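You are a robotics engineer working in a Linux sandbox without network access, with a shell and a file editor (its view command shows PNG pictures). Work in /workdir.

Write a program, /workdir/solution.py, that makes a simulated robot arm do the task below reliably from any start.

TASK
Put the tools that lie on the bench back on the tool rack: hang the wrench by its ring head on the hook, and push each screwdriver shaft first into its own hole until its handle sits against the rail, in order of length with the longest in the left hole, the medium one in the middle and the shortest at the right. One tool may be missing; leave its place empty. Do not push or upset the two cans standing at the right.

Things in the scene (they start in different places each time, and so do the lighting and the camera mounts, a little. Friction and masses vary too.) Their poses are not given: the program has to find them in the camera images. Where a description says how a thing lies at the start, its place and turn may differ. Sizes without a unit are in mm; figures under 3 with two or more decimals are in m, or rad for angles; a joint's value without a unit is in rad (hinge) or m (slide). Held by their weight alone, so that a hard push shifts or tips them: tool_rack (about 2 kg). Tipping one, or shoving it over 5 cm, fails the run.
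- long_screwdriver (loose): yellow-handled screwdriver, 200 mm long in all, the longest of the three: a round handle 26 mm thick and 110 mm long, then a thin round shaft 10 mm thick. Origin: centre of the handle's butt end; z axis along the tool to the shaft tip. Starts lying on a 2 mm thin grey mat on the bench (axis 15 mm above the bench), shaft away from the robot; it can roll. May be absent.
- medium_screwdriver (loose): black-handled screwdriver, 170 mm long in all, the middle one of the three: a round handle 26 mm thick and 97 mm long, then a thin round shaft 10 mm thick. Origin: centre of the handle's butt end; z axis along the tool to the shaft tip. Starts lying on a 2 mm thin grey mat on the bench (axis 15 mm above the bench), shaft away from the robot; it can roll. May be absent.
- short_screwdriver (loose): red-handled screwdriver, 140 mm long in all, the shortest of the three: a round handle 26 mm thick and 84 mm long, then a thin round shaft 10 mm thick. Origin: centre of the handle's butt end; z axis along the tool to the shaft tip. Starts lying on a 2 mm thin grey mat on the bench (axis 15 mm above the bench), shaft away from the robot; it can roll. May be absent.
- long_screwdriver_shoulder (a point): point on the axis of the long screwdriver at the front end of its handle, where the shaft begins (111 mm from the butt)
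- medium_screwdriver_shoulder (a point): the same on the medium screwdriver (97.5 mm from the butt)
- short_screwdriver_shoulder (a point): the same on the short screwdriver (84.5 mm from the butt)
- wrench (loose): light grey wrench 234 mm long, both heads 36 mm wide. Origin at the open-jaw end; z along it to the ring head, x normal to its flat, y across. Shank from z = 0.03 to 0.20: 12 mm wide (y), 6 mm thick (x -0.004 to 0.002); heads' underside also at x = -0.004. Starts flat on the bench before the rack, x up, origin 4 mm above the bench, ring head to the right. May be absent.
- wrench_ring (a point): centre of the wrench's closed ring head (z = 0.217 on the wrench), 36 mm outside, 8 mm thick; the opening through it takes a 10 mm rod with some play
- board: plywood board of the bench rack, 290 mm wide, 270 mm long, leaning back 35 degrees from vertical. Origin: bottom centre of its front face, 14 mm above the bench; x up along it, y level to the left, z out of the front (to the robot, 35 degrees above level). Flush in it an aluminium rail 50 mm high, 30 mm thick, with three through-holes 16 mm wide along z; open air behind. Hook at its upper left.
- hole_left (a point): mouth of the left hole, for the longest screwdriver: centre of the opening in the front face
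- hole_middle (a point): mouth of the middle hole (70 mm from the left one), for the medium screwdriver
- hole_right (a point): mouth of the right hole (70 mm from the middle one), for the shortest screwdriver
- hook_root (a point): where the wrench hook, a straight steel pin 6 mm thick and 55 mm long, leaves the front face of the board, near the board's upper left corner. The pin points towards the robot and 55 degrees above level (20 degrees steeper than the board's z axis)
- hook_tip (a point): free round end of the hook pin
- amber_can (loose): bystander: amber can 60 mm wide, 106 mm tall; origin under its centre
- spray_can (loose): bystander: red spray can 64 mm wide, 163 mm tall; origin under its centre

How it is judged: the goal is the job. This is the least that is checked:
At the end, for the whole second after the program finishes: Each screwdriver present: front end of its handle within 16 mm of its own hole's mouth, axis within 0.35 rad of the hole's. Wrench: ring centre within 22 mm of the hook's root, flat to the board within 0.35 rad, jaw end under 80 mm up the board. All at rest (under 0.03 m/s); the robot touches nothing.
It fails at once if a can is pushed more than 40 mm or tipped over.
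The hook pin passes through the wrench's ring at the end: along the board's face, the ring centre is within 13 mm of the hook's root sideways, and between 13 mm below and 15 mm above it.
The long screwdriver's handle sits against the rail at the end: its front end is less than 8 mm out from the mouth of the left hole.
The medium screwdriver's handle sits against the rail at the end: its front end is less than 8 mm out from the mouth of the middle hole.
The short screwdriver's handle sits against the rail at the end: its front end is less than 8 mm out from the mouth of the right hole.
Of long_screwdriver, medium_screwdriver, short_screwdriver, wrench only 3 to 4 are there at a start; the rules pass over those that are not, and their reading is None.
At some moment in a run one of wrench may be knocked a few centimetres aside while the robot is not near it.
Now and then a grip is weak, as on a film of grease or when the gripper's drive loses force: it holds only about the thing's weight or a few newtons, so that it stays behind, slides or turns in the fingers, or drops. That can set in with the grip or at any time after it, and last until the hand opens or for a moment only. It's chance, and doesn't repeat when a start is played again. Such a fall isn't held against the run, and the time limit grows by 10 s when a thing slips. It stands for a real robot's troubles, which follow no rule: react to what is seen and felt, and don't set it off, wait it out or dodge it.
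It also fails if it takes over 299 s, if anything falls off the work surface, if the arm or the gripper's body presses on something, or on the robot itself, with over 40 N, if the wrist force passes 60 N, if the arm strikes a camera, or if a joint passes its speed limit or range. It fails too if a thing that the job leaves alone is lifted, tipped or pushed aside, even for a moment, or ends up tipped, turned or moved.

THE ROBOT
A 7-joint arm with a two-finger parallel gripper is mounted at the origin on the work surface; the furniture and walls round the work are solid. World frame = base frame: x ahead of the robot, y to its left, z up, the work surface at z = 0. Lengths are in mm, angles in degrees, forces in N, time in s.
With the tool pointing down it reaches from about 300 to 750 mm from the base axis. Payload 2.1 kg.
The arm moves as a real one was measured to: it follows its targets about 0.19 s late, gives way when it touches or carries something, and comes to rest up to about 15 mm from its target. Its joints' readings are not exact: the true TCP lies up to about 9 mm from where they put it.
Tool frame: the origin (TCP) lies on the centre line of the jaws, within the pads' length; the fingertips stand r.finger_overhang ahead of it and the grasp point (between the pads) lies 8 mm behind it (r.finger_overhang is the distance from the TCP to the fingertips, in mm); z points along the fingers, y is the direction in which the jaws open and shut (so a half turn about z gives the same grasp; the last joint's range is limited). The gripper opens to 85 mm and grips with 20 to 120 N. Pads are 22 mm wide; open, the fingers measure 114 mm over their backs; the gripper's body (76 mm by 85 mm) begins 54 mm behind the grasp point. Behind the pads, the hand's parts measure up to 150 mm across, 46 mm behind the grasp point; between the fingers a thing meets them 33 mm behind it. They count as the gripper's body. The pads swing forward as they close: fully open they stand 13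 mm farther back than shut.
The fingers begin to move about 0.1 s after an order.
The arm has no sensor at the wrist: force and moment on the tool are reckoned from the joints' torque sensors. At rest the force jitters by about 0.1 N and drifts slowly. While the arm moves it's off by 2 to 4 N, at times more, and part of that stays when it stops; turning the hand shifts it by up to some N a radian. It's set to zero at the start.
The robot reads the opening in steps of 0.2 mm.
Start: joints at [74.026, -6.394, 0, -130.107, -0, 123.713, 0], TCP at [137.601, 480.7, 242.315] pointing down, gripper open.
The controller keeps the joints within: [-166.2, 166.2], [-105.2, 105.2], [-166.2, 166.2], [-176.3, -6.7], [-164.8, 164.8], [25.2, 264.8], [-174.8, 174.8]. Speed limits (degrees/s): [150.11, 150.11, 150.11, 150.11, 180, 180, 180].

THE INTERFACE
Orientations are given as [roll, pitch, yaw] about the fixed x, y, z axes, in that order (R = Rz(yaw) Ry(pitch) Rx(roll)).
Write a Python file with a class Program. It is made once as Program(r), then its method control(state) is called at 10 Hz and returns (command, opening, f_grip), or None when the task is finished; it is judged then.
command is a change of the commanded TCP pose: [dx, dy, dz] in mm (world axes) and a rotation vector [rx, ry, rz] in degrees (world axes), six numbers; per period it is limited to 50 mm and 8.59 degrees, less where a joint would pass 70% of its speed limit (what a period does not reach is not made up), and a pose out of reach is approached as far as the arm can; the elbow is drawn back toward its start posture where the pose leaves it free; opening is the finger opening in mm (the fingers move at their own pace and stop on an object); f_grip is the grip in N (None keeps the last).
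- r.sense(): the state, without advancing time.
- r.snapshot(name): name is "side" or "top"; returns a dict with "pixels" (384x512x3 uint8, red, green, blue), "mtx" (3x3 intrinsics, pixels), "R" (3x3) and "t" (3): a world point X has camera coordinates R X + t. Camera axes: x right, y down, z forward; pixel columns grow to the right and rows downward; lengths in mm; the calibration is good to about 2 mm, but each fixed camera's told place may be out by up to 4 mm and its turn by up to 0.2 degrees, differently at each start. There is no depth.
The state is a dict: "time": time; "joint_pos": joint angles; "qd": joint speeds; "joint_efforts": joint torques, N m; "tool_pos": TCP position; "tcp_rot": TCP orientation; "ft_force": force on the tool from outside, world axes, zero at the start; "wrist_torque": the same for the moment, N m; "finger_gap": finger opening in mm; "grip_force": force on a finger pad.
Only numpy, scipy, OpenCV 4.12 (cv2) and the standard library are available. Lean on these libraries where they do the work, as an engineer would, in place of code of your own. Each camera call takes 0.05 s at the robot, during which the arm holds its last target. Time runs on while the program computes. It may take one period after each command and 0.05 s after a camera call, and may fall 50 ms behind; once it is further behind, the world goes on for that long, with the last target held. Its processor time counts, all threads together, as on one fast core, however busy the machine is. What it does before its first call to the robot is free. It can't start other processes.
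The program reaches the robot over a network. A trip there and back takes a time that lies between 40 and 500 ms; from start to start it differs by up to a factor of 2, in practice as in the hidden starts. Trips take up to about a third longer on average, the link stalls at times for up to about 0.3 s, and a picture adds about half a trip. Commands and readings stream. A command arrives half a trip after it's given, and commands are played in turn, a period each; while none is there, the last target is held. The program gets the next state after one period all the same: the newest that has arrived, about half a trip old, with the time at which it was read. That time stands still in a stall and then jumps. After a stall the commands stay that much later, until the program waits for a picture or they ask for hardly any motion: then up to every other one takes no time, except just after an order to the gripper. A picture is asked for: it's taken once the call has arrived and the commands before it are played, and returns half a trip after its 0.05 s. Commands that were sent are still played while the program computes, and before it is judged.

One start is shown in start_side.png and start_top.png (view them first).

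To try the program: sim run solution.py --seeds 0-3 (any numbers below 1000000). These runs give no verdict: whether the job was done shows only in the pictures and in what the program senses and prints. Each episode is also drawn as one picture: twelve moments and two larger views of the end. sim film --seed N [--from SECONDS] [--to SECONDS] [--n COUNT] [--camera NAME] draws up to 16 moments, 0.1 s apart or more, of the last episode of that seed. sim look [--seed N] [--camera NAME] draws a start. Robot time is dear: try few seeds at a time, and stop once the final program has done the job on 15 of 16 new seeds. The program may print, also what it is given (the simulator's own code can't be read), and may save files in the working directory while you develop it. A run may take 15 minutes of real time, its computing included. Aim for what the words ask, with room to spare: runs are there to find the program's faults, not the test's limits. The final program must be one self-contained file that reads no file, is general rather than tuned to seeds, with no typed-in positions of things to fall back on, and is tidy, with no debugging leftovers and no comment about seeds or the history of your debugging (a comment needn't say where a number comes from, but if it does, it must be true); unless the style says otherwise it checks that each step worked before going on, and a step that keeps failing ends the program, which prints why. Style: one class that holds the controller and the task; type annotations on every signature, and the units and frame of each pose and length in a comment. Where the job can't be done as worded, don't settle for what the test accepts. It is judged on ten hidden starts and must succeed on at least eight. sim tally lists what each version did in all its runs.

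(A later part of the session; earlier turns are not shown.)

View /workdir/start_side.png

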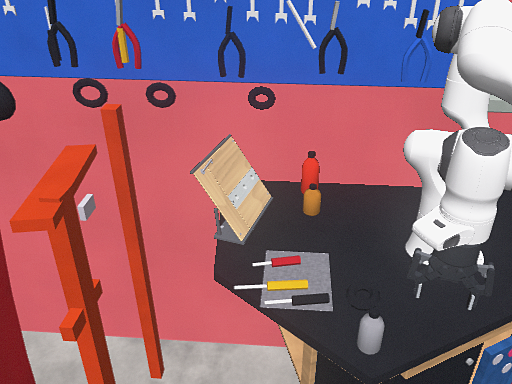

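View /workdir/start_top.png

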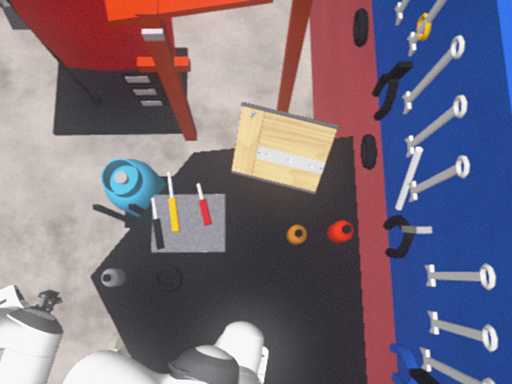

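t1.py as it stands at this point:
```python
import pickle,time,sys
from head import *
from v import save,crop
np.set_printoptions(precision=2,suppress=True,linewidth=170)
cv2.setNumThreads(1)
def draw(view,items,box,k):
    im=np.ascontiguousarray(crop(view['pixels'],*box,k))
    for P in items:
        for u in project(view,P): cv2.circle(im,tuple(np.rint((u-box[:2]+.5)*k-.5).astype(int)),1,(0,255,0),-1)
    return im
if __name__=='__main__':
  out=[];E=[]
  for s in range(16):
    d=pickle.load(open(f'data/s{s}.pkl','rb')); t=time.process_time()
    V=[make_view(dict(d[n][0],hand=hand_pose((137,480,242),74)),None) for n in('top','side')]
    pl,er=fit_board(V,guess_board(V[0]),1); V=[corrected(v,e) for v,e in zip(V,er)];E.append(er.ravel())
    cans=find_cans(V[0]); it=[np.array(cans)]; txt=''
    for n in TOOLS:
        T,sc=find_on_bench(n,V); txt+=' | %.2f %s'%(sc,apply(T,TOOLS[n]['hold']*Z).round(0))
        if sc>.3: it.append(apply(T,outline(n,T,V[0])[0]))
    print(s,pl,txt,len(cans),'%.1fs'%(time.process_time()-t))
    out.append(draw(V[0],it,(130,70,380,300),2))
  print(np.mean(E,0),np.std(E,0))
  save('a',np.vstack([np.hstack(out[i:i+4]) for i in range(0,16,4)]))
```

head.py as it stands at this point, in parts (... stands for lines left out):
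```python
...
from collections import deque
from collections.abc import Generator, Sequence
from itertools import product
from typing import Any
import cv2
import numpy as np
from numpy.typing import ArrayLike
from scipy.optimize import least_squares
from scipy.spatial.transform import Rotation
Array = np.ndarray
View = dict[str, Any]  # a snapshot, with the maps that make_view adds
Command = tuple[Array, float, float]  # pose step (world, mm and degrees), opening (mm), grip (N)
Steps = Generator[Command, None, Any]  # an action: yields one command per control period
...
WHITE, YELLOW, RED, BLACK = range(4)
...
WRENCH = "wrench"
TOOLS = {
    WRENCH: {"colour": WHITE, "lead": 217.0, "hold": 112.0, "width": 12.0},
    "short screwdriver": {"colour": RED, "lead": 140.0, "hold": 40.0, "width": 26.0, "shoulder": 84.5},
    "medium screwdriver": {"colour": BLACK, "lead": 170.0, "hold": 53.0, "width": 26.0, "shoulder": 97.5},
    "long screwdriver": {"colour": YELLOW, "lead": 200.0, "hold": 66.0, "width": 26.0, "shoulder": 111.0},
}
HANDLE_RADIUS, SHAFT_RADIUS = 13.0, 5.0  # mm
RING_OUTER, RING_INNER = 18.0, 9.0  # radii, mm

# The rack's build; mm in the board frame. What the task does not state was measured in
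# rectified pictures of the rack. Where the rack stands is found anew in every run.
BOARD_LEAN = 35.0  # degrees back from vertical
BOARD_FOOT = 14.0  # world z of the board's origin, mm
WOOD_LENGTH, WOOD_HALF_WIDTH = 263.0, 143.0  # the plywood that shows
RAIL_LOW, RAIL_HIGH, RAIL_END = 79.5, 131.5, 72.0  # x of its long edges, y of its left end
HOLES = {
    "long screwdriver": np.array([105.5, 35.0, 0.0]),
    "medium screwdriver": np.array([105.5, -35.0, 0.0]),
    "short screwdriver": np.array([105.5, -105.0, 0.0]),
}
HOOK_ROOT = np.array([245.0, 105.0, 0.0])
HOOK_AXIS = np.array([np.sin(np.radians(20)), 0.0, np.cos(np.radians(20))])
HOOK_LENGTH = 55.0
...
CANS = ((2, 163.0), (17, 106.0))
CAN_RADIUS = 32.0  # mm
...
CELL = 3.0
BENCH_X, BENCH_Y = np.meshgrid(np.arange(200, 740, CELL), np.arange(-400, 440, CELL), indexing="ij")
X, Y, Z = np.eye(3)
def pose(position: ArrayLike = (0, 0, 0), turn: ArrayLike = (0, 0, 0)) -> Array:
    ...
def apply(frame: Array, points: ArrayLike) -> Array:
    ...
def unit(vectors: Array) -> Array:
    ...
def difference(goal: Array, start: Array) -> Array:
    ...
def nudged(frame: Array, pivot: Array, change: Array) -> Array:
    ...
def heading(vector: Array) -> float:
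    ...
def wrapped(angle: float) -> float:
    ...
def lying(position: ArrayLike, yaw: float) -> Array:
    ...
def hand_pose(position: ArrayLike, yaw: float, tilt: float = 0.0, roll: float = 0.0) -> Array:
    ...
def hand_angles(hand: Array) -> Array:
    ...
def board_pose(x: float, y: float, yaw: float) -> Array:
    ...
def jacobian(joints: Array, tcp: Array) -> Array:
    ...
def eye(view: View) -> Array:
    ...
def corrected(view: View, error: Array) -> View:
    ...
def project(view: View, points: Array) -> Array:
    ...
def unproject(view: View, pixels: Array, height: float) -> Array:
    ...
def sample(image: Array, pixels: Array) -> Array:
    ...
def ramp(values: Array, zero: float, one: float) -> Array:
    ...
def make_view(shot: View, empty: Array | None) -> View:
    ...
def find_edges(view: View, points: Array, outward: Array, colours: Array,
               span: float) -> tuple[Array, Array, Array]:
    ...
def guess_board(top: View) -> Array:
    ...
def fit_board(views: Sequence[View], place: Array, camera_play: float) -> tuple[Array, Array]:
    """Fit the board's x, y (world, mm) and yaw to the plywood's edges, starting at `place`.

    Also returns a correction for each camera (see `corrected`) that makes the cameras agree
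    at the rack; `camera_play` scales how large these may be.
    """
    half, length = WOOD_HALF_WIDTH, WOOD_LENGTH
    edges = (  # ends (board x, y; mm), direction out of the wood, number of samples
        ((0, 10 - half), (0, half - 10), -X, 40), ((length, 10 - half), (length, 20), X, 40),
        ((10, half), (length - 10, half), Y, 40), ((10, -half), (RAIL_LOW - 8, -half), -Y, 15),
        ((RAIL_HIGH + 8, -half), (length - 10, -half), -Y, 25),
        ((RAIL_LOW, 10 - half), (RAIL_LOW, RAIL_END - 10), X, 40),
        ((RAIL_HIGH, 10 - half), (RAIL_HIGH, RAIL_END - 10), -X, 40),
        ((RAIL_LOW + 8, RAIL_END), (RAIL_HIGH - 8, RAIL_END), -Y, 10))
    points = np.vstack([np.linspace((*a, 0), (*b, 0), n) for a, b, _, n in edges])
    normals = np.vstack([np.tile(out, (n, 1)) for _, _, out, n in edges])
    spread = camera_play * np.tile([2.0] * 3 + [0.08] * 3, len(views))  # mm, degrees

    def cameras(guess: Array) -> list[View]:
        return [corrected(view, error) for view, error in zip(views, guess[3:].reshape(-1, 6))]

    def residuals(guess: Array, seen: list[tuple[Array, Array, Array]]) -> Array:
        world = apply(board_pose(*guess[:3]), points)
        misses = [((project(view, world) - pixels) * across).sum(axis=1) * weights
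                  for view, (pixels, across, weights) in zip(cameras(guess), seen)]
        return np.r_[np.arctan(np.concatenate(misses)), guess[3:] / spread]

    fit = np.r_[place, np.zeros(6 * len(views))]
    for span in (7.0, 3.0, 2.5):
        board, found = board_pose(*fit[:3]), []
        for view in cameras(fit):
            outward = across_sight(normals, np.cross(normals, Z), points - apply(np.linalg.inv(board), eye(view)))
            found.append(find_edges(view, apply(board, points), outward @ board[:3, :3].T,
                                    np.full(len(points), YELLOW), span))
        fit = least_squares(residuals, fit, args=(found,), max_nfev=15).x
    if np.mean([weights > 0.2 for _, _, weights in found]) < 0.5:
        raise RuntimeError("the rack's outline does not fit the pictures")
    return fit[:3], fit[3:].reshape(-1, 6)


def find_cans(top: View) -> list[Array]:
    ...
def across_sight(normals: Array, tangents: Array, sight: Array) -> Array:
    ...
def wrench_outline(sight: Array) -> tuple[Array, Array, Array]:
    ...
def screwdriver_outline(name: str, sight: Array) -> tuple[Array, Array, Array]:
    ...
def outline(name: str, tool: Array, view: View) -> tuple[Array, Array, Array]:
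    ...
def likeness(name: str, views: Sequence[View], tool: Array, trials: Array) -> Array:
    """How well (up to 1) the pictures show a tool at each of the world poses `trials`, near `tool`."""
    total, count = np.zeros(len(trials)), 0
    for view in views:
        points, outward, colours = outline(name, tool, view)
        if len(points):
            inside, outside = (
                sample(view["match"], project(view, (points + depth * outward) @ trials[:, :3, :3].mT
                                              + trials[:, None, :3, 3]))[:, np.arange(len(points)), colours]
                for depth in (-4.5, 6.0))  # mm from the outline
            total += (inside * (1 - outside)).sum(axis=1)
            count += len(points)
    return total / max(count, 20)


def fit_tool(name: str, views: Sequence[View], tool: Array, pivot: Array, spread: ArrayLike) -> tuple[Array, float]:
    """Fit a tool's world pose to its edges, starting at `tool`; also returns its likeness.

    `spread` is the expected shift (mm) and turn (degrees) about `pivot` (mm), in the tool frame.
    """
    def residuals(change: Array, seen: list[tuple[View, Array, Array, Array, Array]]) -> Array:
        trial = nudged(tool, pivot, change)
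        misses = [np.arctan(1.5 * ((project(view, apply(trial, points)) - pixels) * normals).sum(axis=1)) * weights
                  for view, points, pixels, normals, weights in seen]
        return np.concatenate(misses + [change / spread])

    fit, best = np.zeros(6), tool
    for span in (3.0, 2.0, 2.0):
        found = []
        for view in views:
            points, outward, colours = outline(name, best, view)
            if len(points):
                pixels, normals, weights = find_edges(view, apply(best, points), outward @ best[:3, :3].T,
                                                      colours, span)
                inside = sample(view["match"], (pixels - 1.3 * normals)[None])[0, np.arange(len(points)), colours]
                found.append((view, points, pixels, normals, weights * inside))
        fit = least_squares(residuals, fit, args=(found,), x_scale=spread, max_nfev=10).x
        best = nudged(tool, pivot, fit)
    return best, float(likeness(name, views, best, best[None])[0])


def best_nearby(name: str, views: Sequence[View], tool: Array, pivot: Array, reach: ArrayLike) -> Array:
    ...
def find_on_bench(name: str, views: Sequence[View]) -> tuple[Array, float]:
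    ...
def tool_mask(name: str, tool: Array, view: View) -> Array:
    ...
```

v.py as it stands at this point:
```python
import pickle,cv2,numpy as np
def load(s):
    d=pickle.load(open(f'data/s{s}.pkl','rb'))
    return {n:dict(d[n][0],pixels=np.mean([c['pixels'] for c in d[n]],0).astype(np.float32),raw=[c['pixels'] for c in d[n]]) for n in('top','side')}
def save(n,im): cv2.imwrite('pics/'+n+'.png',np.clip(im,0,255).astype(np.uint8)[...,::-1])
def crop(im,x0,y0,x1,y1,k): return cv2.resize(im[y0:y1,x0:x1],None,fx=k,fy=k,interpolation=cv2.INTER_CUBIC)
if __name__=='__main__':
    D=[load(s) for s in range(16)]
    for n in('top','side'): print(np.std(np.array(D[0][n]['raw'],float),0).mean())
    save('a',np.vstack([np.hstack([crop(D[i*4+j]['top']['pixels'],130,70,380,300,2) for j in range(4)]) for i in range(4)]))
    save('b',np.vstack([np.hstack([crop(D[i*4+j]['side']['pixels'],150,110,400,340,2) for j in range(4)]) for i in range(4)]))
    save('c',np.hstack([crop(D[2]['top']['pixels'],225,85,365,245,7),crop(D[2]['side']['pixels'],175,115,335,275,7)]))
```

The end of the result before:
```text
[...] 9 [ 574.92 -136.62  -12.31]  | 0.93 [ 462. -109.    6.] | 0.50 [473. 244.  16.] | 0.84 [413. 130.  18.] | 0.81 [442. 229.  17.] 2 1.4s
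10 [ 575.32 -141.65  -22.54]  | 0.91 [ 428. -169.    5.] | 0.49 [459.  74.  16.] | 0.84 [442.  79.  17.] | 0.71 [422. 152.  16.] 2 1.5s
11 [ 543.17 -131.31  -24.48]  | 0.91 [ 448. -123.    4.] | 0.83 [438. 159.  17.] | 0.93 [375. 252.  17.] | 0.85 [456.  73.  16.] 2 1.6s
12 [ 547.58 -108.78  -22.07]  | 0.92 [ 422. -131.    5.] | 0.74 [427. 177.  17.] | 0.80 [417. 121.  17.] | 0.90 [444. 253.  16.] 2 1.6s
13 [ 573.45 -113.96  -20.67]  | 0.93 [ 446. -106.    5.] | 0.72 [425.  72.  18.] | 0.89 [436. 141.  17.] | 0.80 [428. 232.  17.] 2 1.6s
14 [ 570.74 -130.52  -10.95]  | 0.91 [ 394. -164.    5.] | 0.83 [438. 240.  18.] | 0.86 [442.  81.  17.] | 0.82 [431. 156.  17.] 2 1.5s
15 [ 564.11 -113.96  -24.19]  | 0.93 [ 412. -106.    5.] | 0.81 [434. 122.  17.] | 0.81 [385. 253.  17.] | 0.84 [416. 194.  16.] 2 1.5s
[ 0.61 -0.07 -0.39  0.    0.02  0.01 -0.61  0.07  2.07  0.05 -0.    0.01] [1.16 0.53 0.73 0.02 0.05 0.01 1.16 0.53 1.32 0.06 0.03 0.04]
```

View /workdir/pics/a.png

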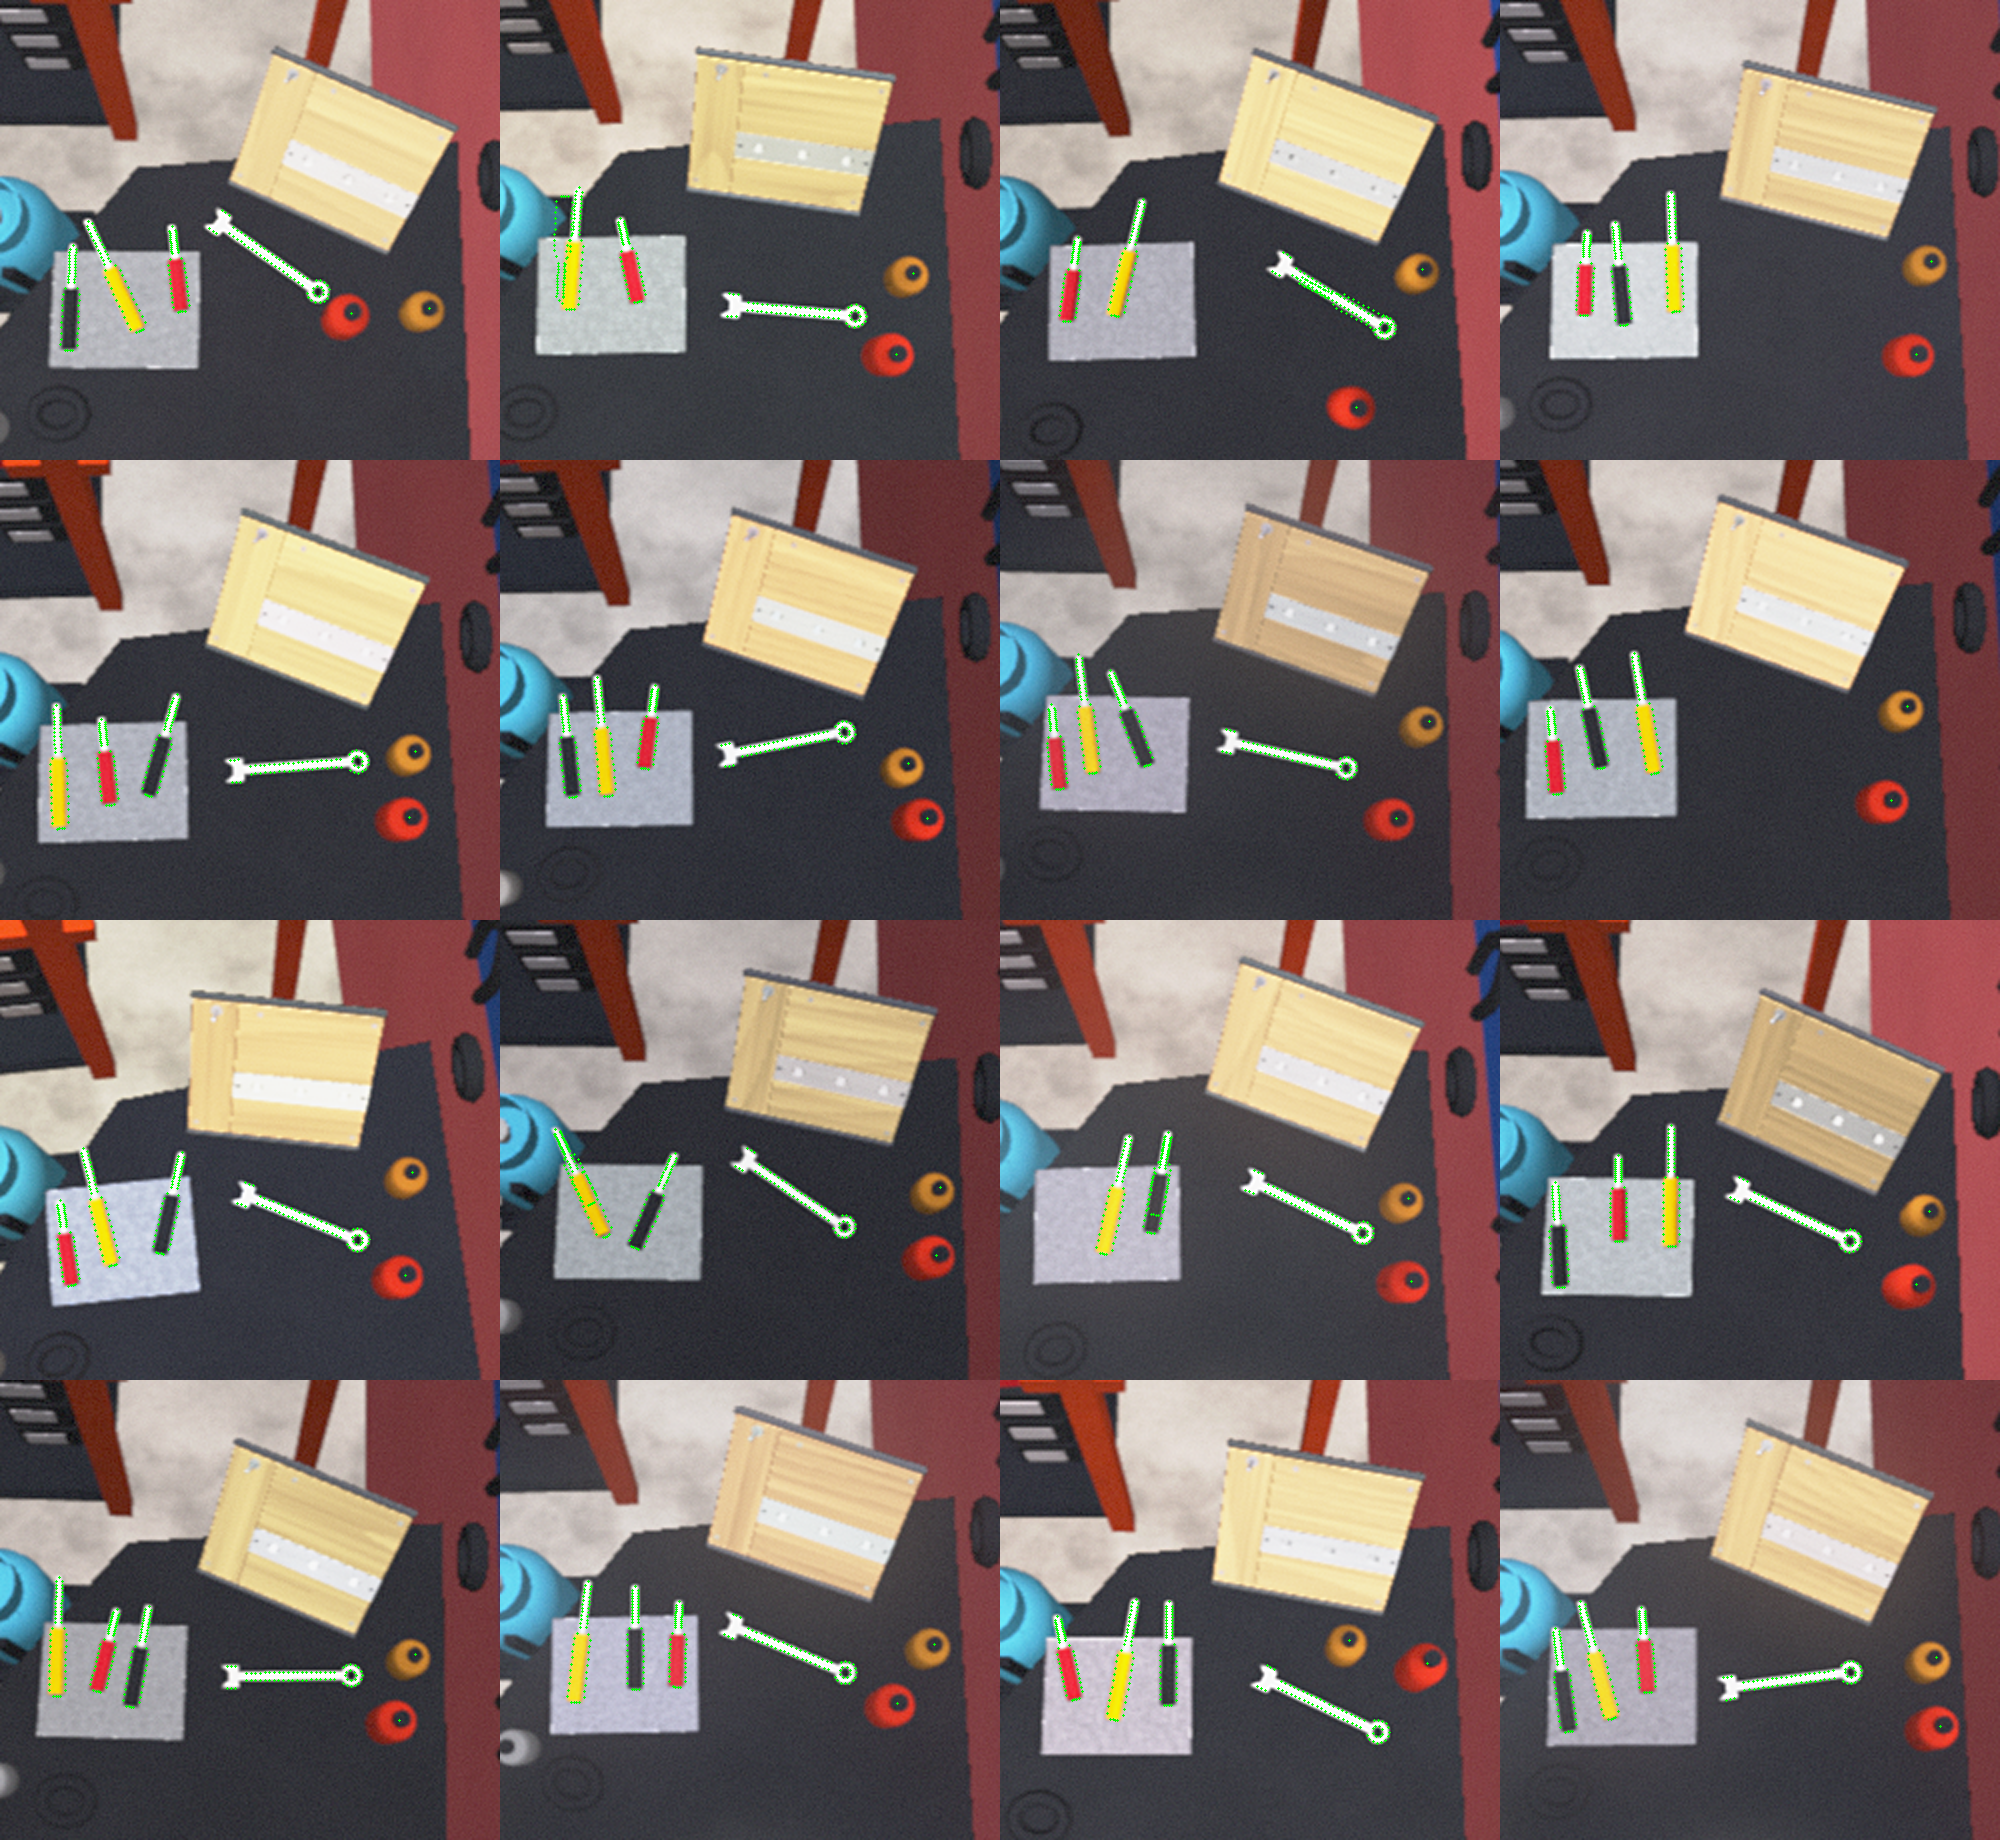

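```bash
cd /workdir; python3 - <<'E'
s=open('head.py').read()
a=s.index('    total, count = np.zeros(len(trials)), 0'); b=s.index('def fit_tool')
s=s[:a]+'''    total, count = np.zeros((len(trials), 4)), np.zeros(4)
    for view in views:
        points, outward, colours = outline(name, tool, view)
        if len(points):
            inside, outside = (
                sample(view["match"], project(view, (points + depth * outward) @ trials[:, :3, :3].mT
                                              + trials[:, None, :3, 3]))[:, np.arange(len(points)), colours]
                for depth in (-4.5, 6.0))  # mm from the outline
            total += (inside * (1 - outside)) @ np.eye(4)[colours]
            count += np.bincount(colours, minlength=4)
    share = total / np.maximum(count, 12)
    return np.sqrt(share[:, WHITE] * (0.02 + 0.98 * share[:, TOOLS[name]["colour"]]))


'''+s[b:]
open('head.py','w').write(s)
E
cat > t2.py <<'E'
from t1 import *
A=[];B=[];ims=[[],[]];W=[]
for s in range(16):
    d=pickle.load(open(f'data/s{s}.pkl','rb'))
    V=[make_view(dict(d[n][0],hand=hand_pose((137,480,242),74)),None) for n in('top','side')]
    pl,er=fit_board(V,guess_board(V[0]),1); V2=[corrected(v,e) for v,e in zip(V,er)]
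    sc_=[];a=[];b=[]
    for n in TOOLS:
        T,sc=find_on_bench(n,V);sc_.append(sc)
        if sc<.5: continue
        T=lying((*T[:2,3],4 if n==WRENCH else 15),heading(T[:3,2]))
        for VV,l in((V,a),(V2,b)):
            F=[fit_tool(n,[v],T,80*Z,(.01,5,5,5,.01,.01))[0] for v in VV]
            l.append(apply(F[1],80*Z)-apply(F[0],80*Z))
        if n==WRENCH:
            y,z=np.meshgrid(np.arange(-30,30,1/6),np.arange(-30,290,1/6),indexing='ij');W.append(sample(V2[0]['pixels'],project(V2[0],apply(F[0],np.dstack([0*y,y,z])))))
    A.append(np.mean(a,0));B.append(np.mean(b,0));print(s,np.array(sc_),A[-1],B[-1],np.std(b,0))
    pt,_=fit_board(V[:1],pl,.01)
    x,y=np.meshgrid(np.arange(300,-20,-1/3),np.arange(160,-160,-1/3),indexing='ij')
    for k in(0,1): ims[k].append(sample(V[k]['pixels'],project(V[k],apply(board_pose(*pt),np.dstack([x,y,0*x])))))
print(np.mean(A,0),np.std(A,0),np.mean(B,0),np.std(B,0))
out=[]
for k in(0,1):
    m=np.ascontiguousarray(np.mean(ims[k],0))
    for a,b,r in[(105.5,35,8),(105.5,-35,8),(105.5,-105,8),(245,105,8),(0,145,1),(0,-145,1),(263,145,1),(263,-145,1)]: cv2.circle(m,(int((160-b)*3),int((300-a)*3)),r*3,(255,0,0),1)
    out.append(m)
save('a',np.vstack([np.hstack(out),np.mean(W,0)]))
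E
OMP_NUM_THREADS=1 python3 t2.py
```

View /workdir/pics/a.png

```text
0 [0.8  0.86 0.78 0.78] [-5.34  7.18 -0.  ] [-2.59 -5.2   0.  ] [2.21 1.38 0.  ]
1 [0.89 0.76 0.42 0.89] [ 0.28 -5.97  0.  ] [-1.62 -3.73  0.  ] [0.35 1.1  0.  ]
2 [0.86 0.73 0.32 0.9 ] [-0.66  3.54 -0.  ] [-1.56 -4.88  0.  ] [1.83 1.79 0.  ]
3 [0.29 0.69 0.72 0.9 ] [-2.25 -1.1   0.  ] [-2.58 -0.51  0.  ] [1.   0.26 0.  ]
4 [0.82 0.78 0.85 0.79] [ 3.61 -3.58  0.  ] [-3.75 -3.91  0.  ] [1.07 1.2  0.  ]
5 [0.93 0.94 0.7  0.84] [-1.33  1.34 -0.  ] [-3.45 -3.53  0.  ] [0.59 1.23 0.  ]
6 [0.94 0.61 0.86 0.86] [-0.38  1.35 -0.  ] [-0.52 -1.56  0.  ] [0.66 1.46 0.  ]
7 [0.28 0.7  0.96 0.91] [-0.72  2.48 -0.  ] [-2.85 -3.52  0.  ] [0.79 1.07 0.  ]
8 [0.94 0.54 0.79 0.77] [-1.27 -1.44  0.  ] [-1.55 -2.94  0.  ] [1.25 0.95 0.  ]
9 [0.93 0.14 0.82 0.82] [-2.94  4.38 -0.  ] [-1.98 -5.94  0.  ] [1.83 1.51 0.  ]
10 [0.9  0.27 0.84 0.72] [-0.32  3.73 -0.  ] [-1.74 -3.61  0.  ] [1.68 0.62 0.  ]
11 [0.53 0.75 0.81 0.79] [10.98 -2.97  0.  ] [-2.09 -3.71  0.  ] [1.85 0.9  0.  ]
12 [0.91 0.73 0.79 0.92] [ 1.27 -2.3   0.  ] [-3.4  -2.59  0.  ] [1.7  0.91 0.  ]
13 [0.82 0.65 0.82 0.73] [-10.31  -5.03   0.  ] [-2.72 -4.31  0.  ] [1.27 1.05 0.  ]
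14 [0.81 0.81 0.84 0.82] [ 4.38 -2.63  0.  ] [-1.39 -4.01  0.  ] [1.09 1.23 0.  ]
15 [0.92 0.81 0.79 0.86] [-2.32  3.66 -0.  ] [-1.9 -3.2  0. ] [0.63 0.98 0.  ]
[-0.46  0.16 -0.  ] [4.4  3.69 0.  ] [-2.23 -3.57  0.  ] [0.84 1.27 0.  ]
```

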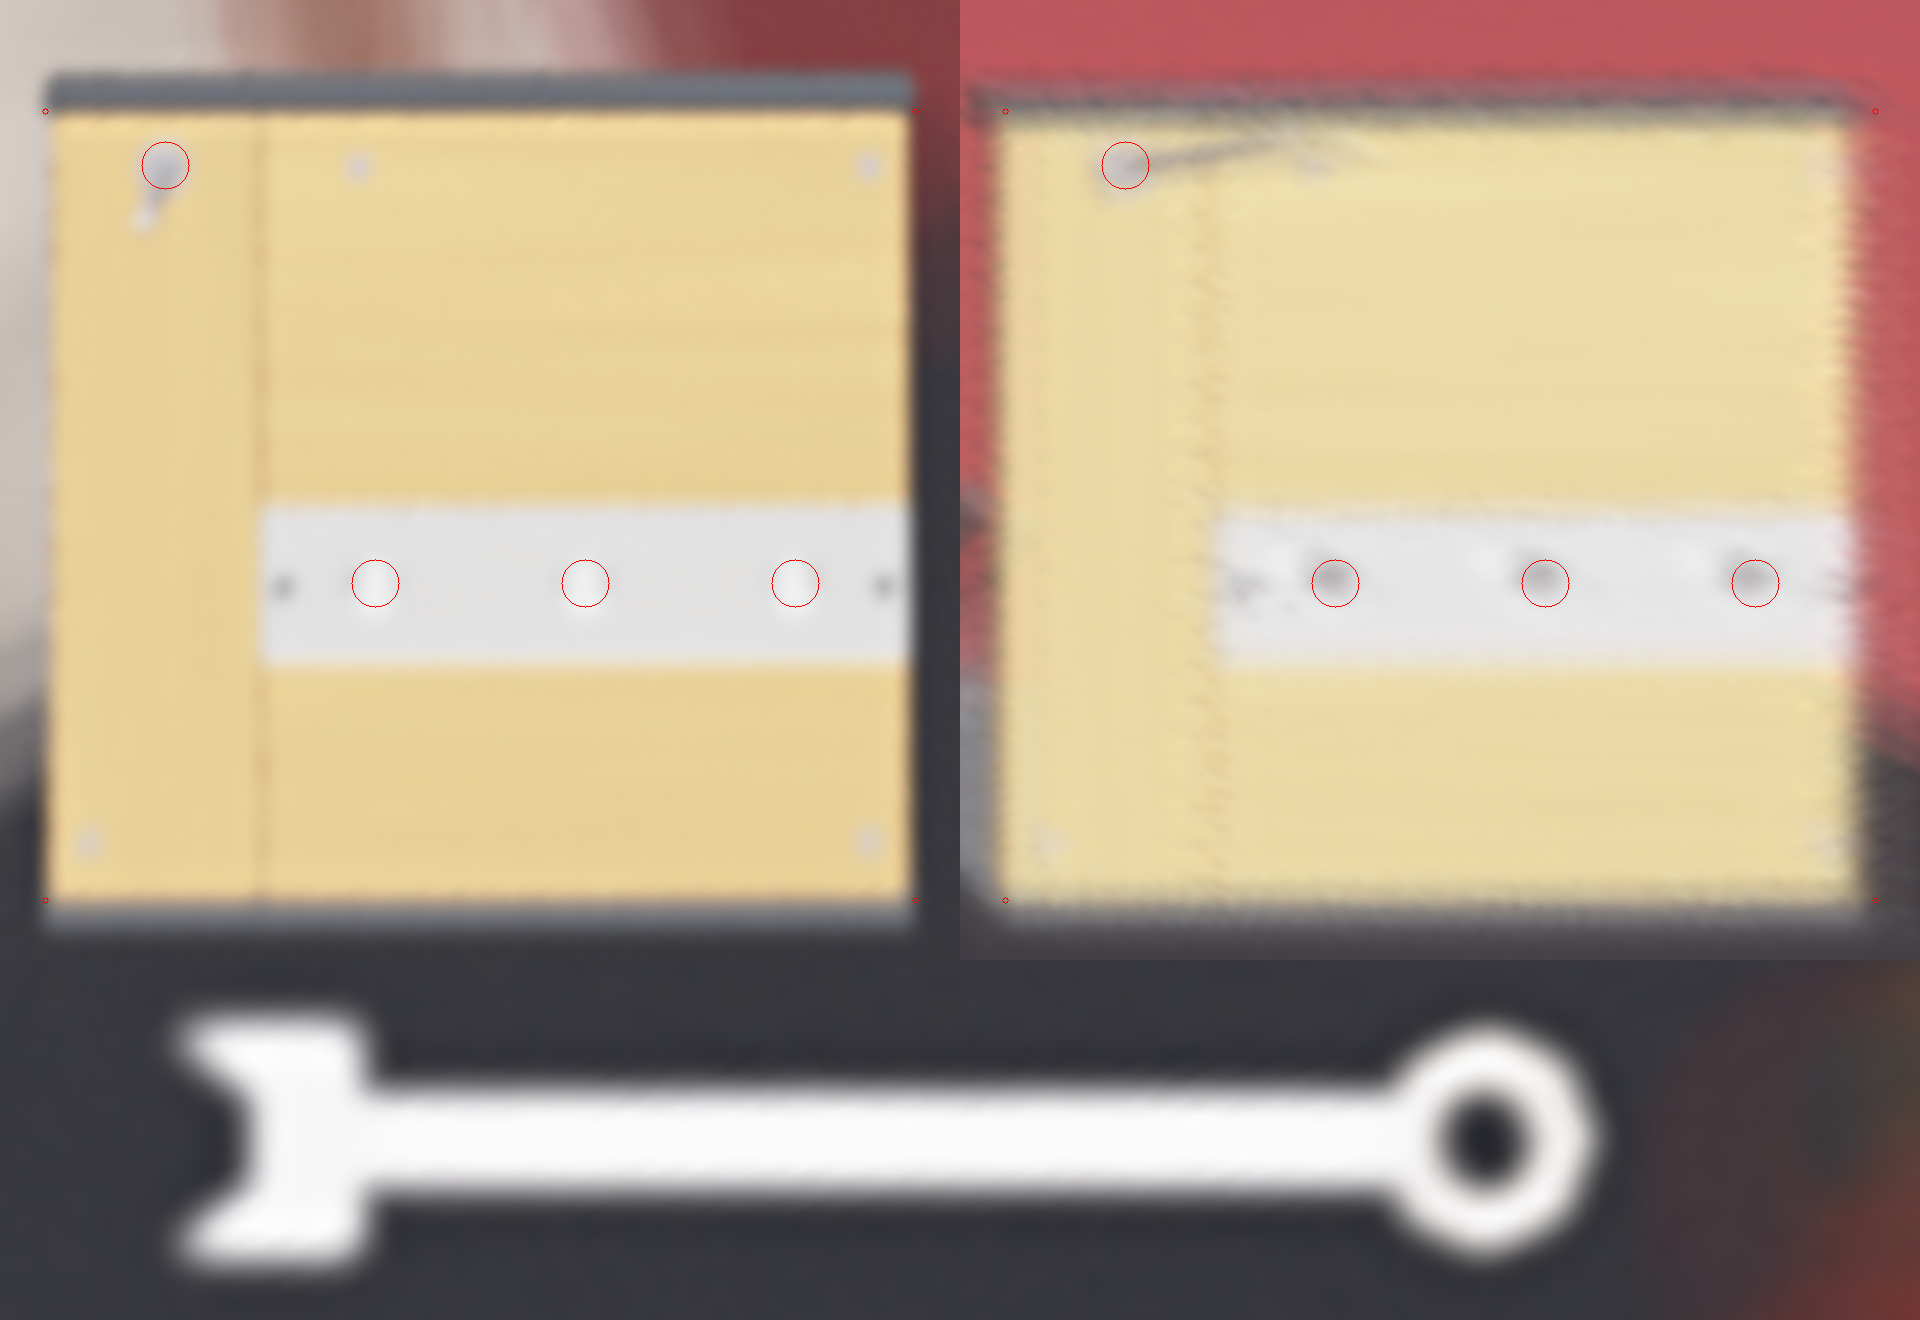

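```bash
cd /workdir; python3 - <<'E'
s=open('head.py').read()
s=s.replace('''    normals = np.vstack([np.tile(out''','''    points[abs(points[:, 1]) == half, 2] = -WOOD_BEVEL
    normals = np.vstack([np.tile(out''')
s=s.replace("RAIL_LOW, RAIL_HIGH, RAIL_END =","WOOD_BEVEL = 2.0  # its side edges show this far behind the face\nRAIL_LOW, RAIL_HIGH, RAIL_END =")
s=s.replace("BOARD_FOOT = 14.0  # world z of the board's origin, mm","BOARD_FOOT = 12.0  # world z of the plywood's lower edge as it shows, mm")
open('head.py','w').write(s)
E
sed -i 's/sample(V\[k\]\[.pixels.\],project(V\[k\],apply(board_pose(\*pt)/sample(V[k]["pixels"],project(V2[k],apply(board_pose(*pl)/; s/m=np.ascontiguousarray(np.mean(ims\[k\],0))/m=np.ascontiguousarray((np.mean(ims[k],0)-150)*2.4)/' t2.py; OMP_NUM_THREADS=1 python3 t2.py
```

View /workdir/pics/a.png

```text
0 [0.8  0.86 0.78 0.78] [-5.34  7.18 -0.  ] [-1.62 -1.55  0.  ] [2.2  1.56 0.  ]
1 [0.89 0.76 0.42 0.89] [ 0.28 -5.97  0.  ] [-0.82  0.9  -0.  ] [0.42 1.21 0.  ]
2 [0.86 0.73 0.32 0.9 ] [-0.66  3.54 -0.  ] [-0.59 -1.14 -0.  ] [1.78 2.03 0.  ]
3 [0.29 0.69 0.72 0.9 ] [-2.25 -1.1   0.  ] [-1.73  3.55 -0.  ] [0.97 0.29 0.  ]
4 [0.82 0.78 0.85 0.79] [ 3.61 -3.58  0.  ] [-2.64 -0.87  0.  ] [1.01 1.77 0.  ]
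5 [0.93 0.94 0.7  0.84] [-1.33  1.34 -0.  ] [-2.38  0.53  0.  ] [0.62 1.38 0.  ]
6 [0.94 0.61 0.86 0.86] [-0.38  1.35 -0.  ] [ 0.47  2.29 -0.  ] [0.65 1.67 0.  ]
7 [0.28 0.7  0.96 0.91] [-0.72  2.48 -0.  ] [-1.91  0.28  0.  ] [0.78 1.03 0.  ]
8 [0.94 0.54 0.79 0.77] [-1.27 -1.44  0.  ] [-0.57  1.22 -0.  ] [1.28 1.53 0.  ]
9 [0.93 0.14 0.82 0.82] [-2.94  4.38 -0.  ] [-1.12 -1.64 -0.  ] [1.78 1.82 0.  ]
10 [0.9  0.27 0.84 0.72] [-0.32  3.73 -0.  ] [-0.71  0.37  0.  ] [1.63 0.79 0.  ]
11 [0.53 0.75 0.81 0.79] [10.98 -2.97  0.  ] [-1.36 -0.73  0.  ] [1.38 0.41 0.  ]
12 [0.91 0.73 0.79 0.92] [ 1.27 -2.3   0.  ] [-2.33  1.04  0.  ] [1.74 1.26 0.  ]
13 [0.82 0.65 0.82 0.73] [-10.31  -5.03   0.  ] [-1.61 -0.89  0.  ] [1.26 1.43 0.  ]
14 [0.81 0.81 0.84 0.82] [ 4.38 -2.63  0.  ] [-0.51  0.63 -0.  ] [1.14 1.47 0.  ]
15 [0.92 0.81 0.79 0.86] [-2.32  3.66 -0.  ] [-0.77  0.64  0.  ] [0.63 1.19 0.  ]
[-0.46  0.16 -0.  ] [4.4  3.69 0.  ] [-1.26  0.29  0.  ] [0.81 1.36 0.  ]
```

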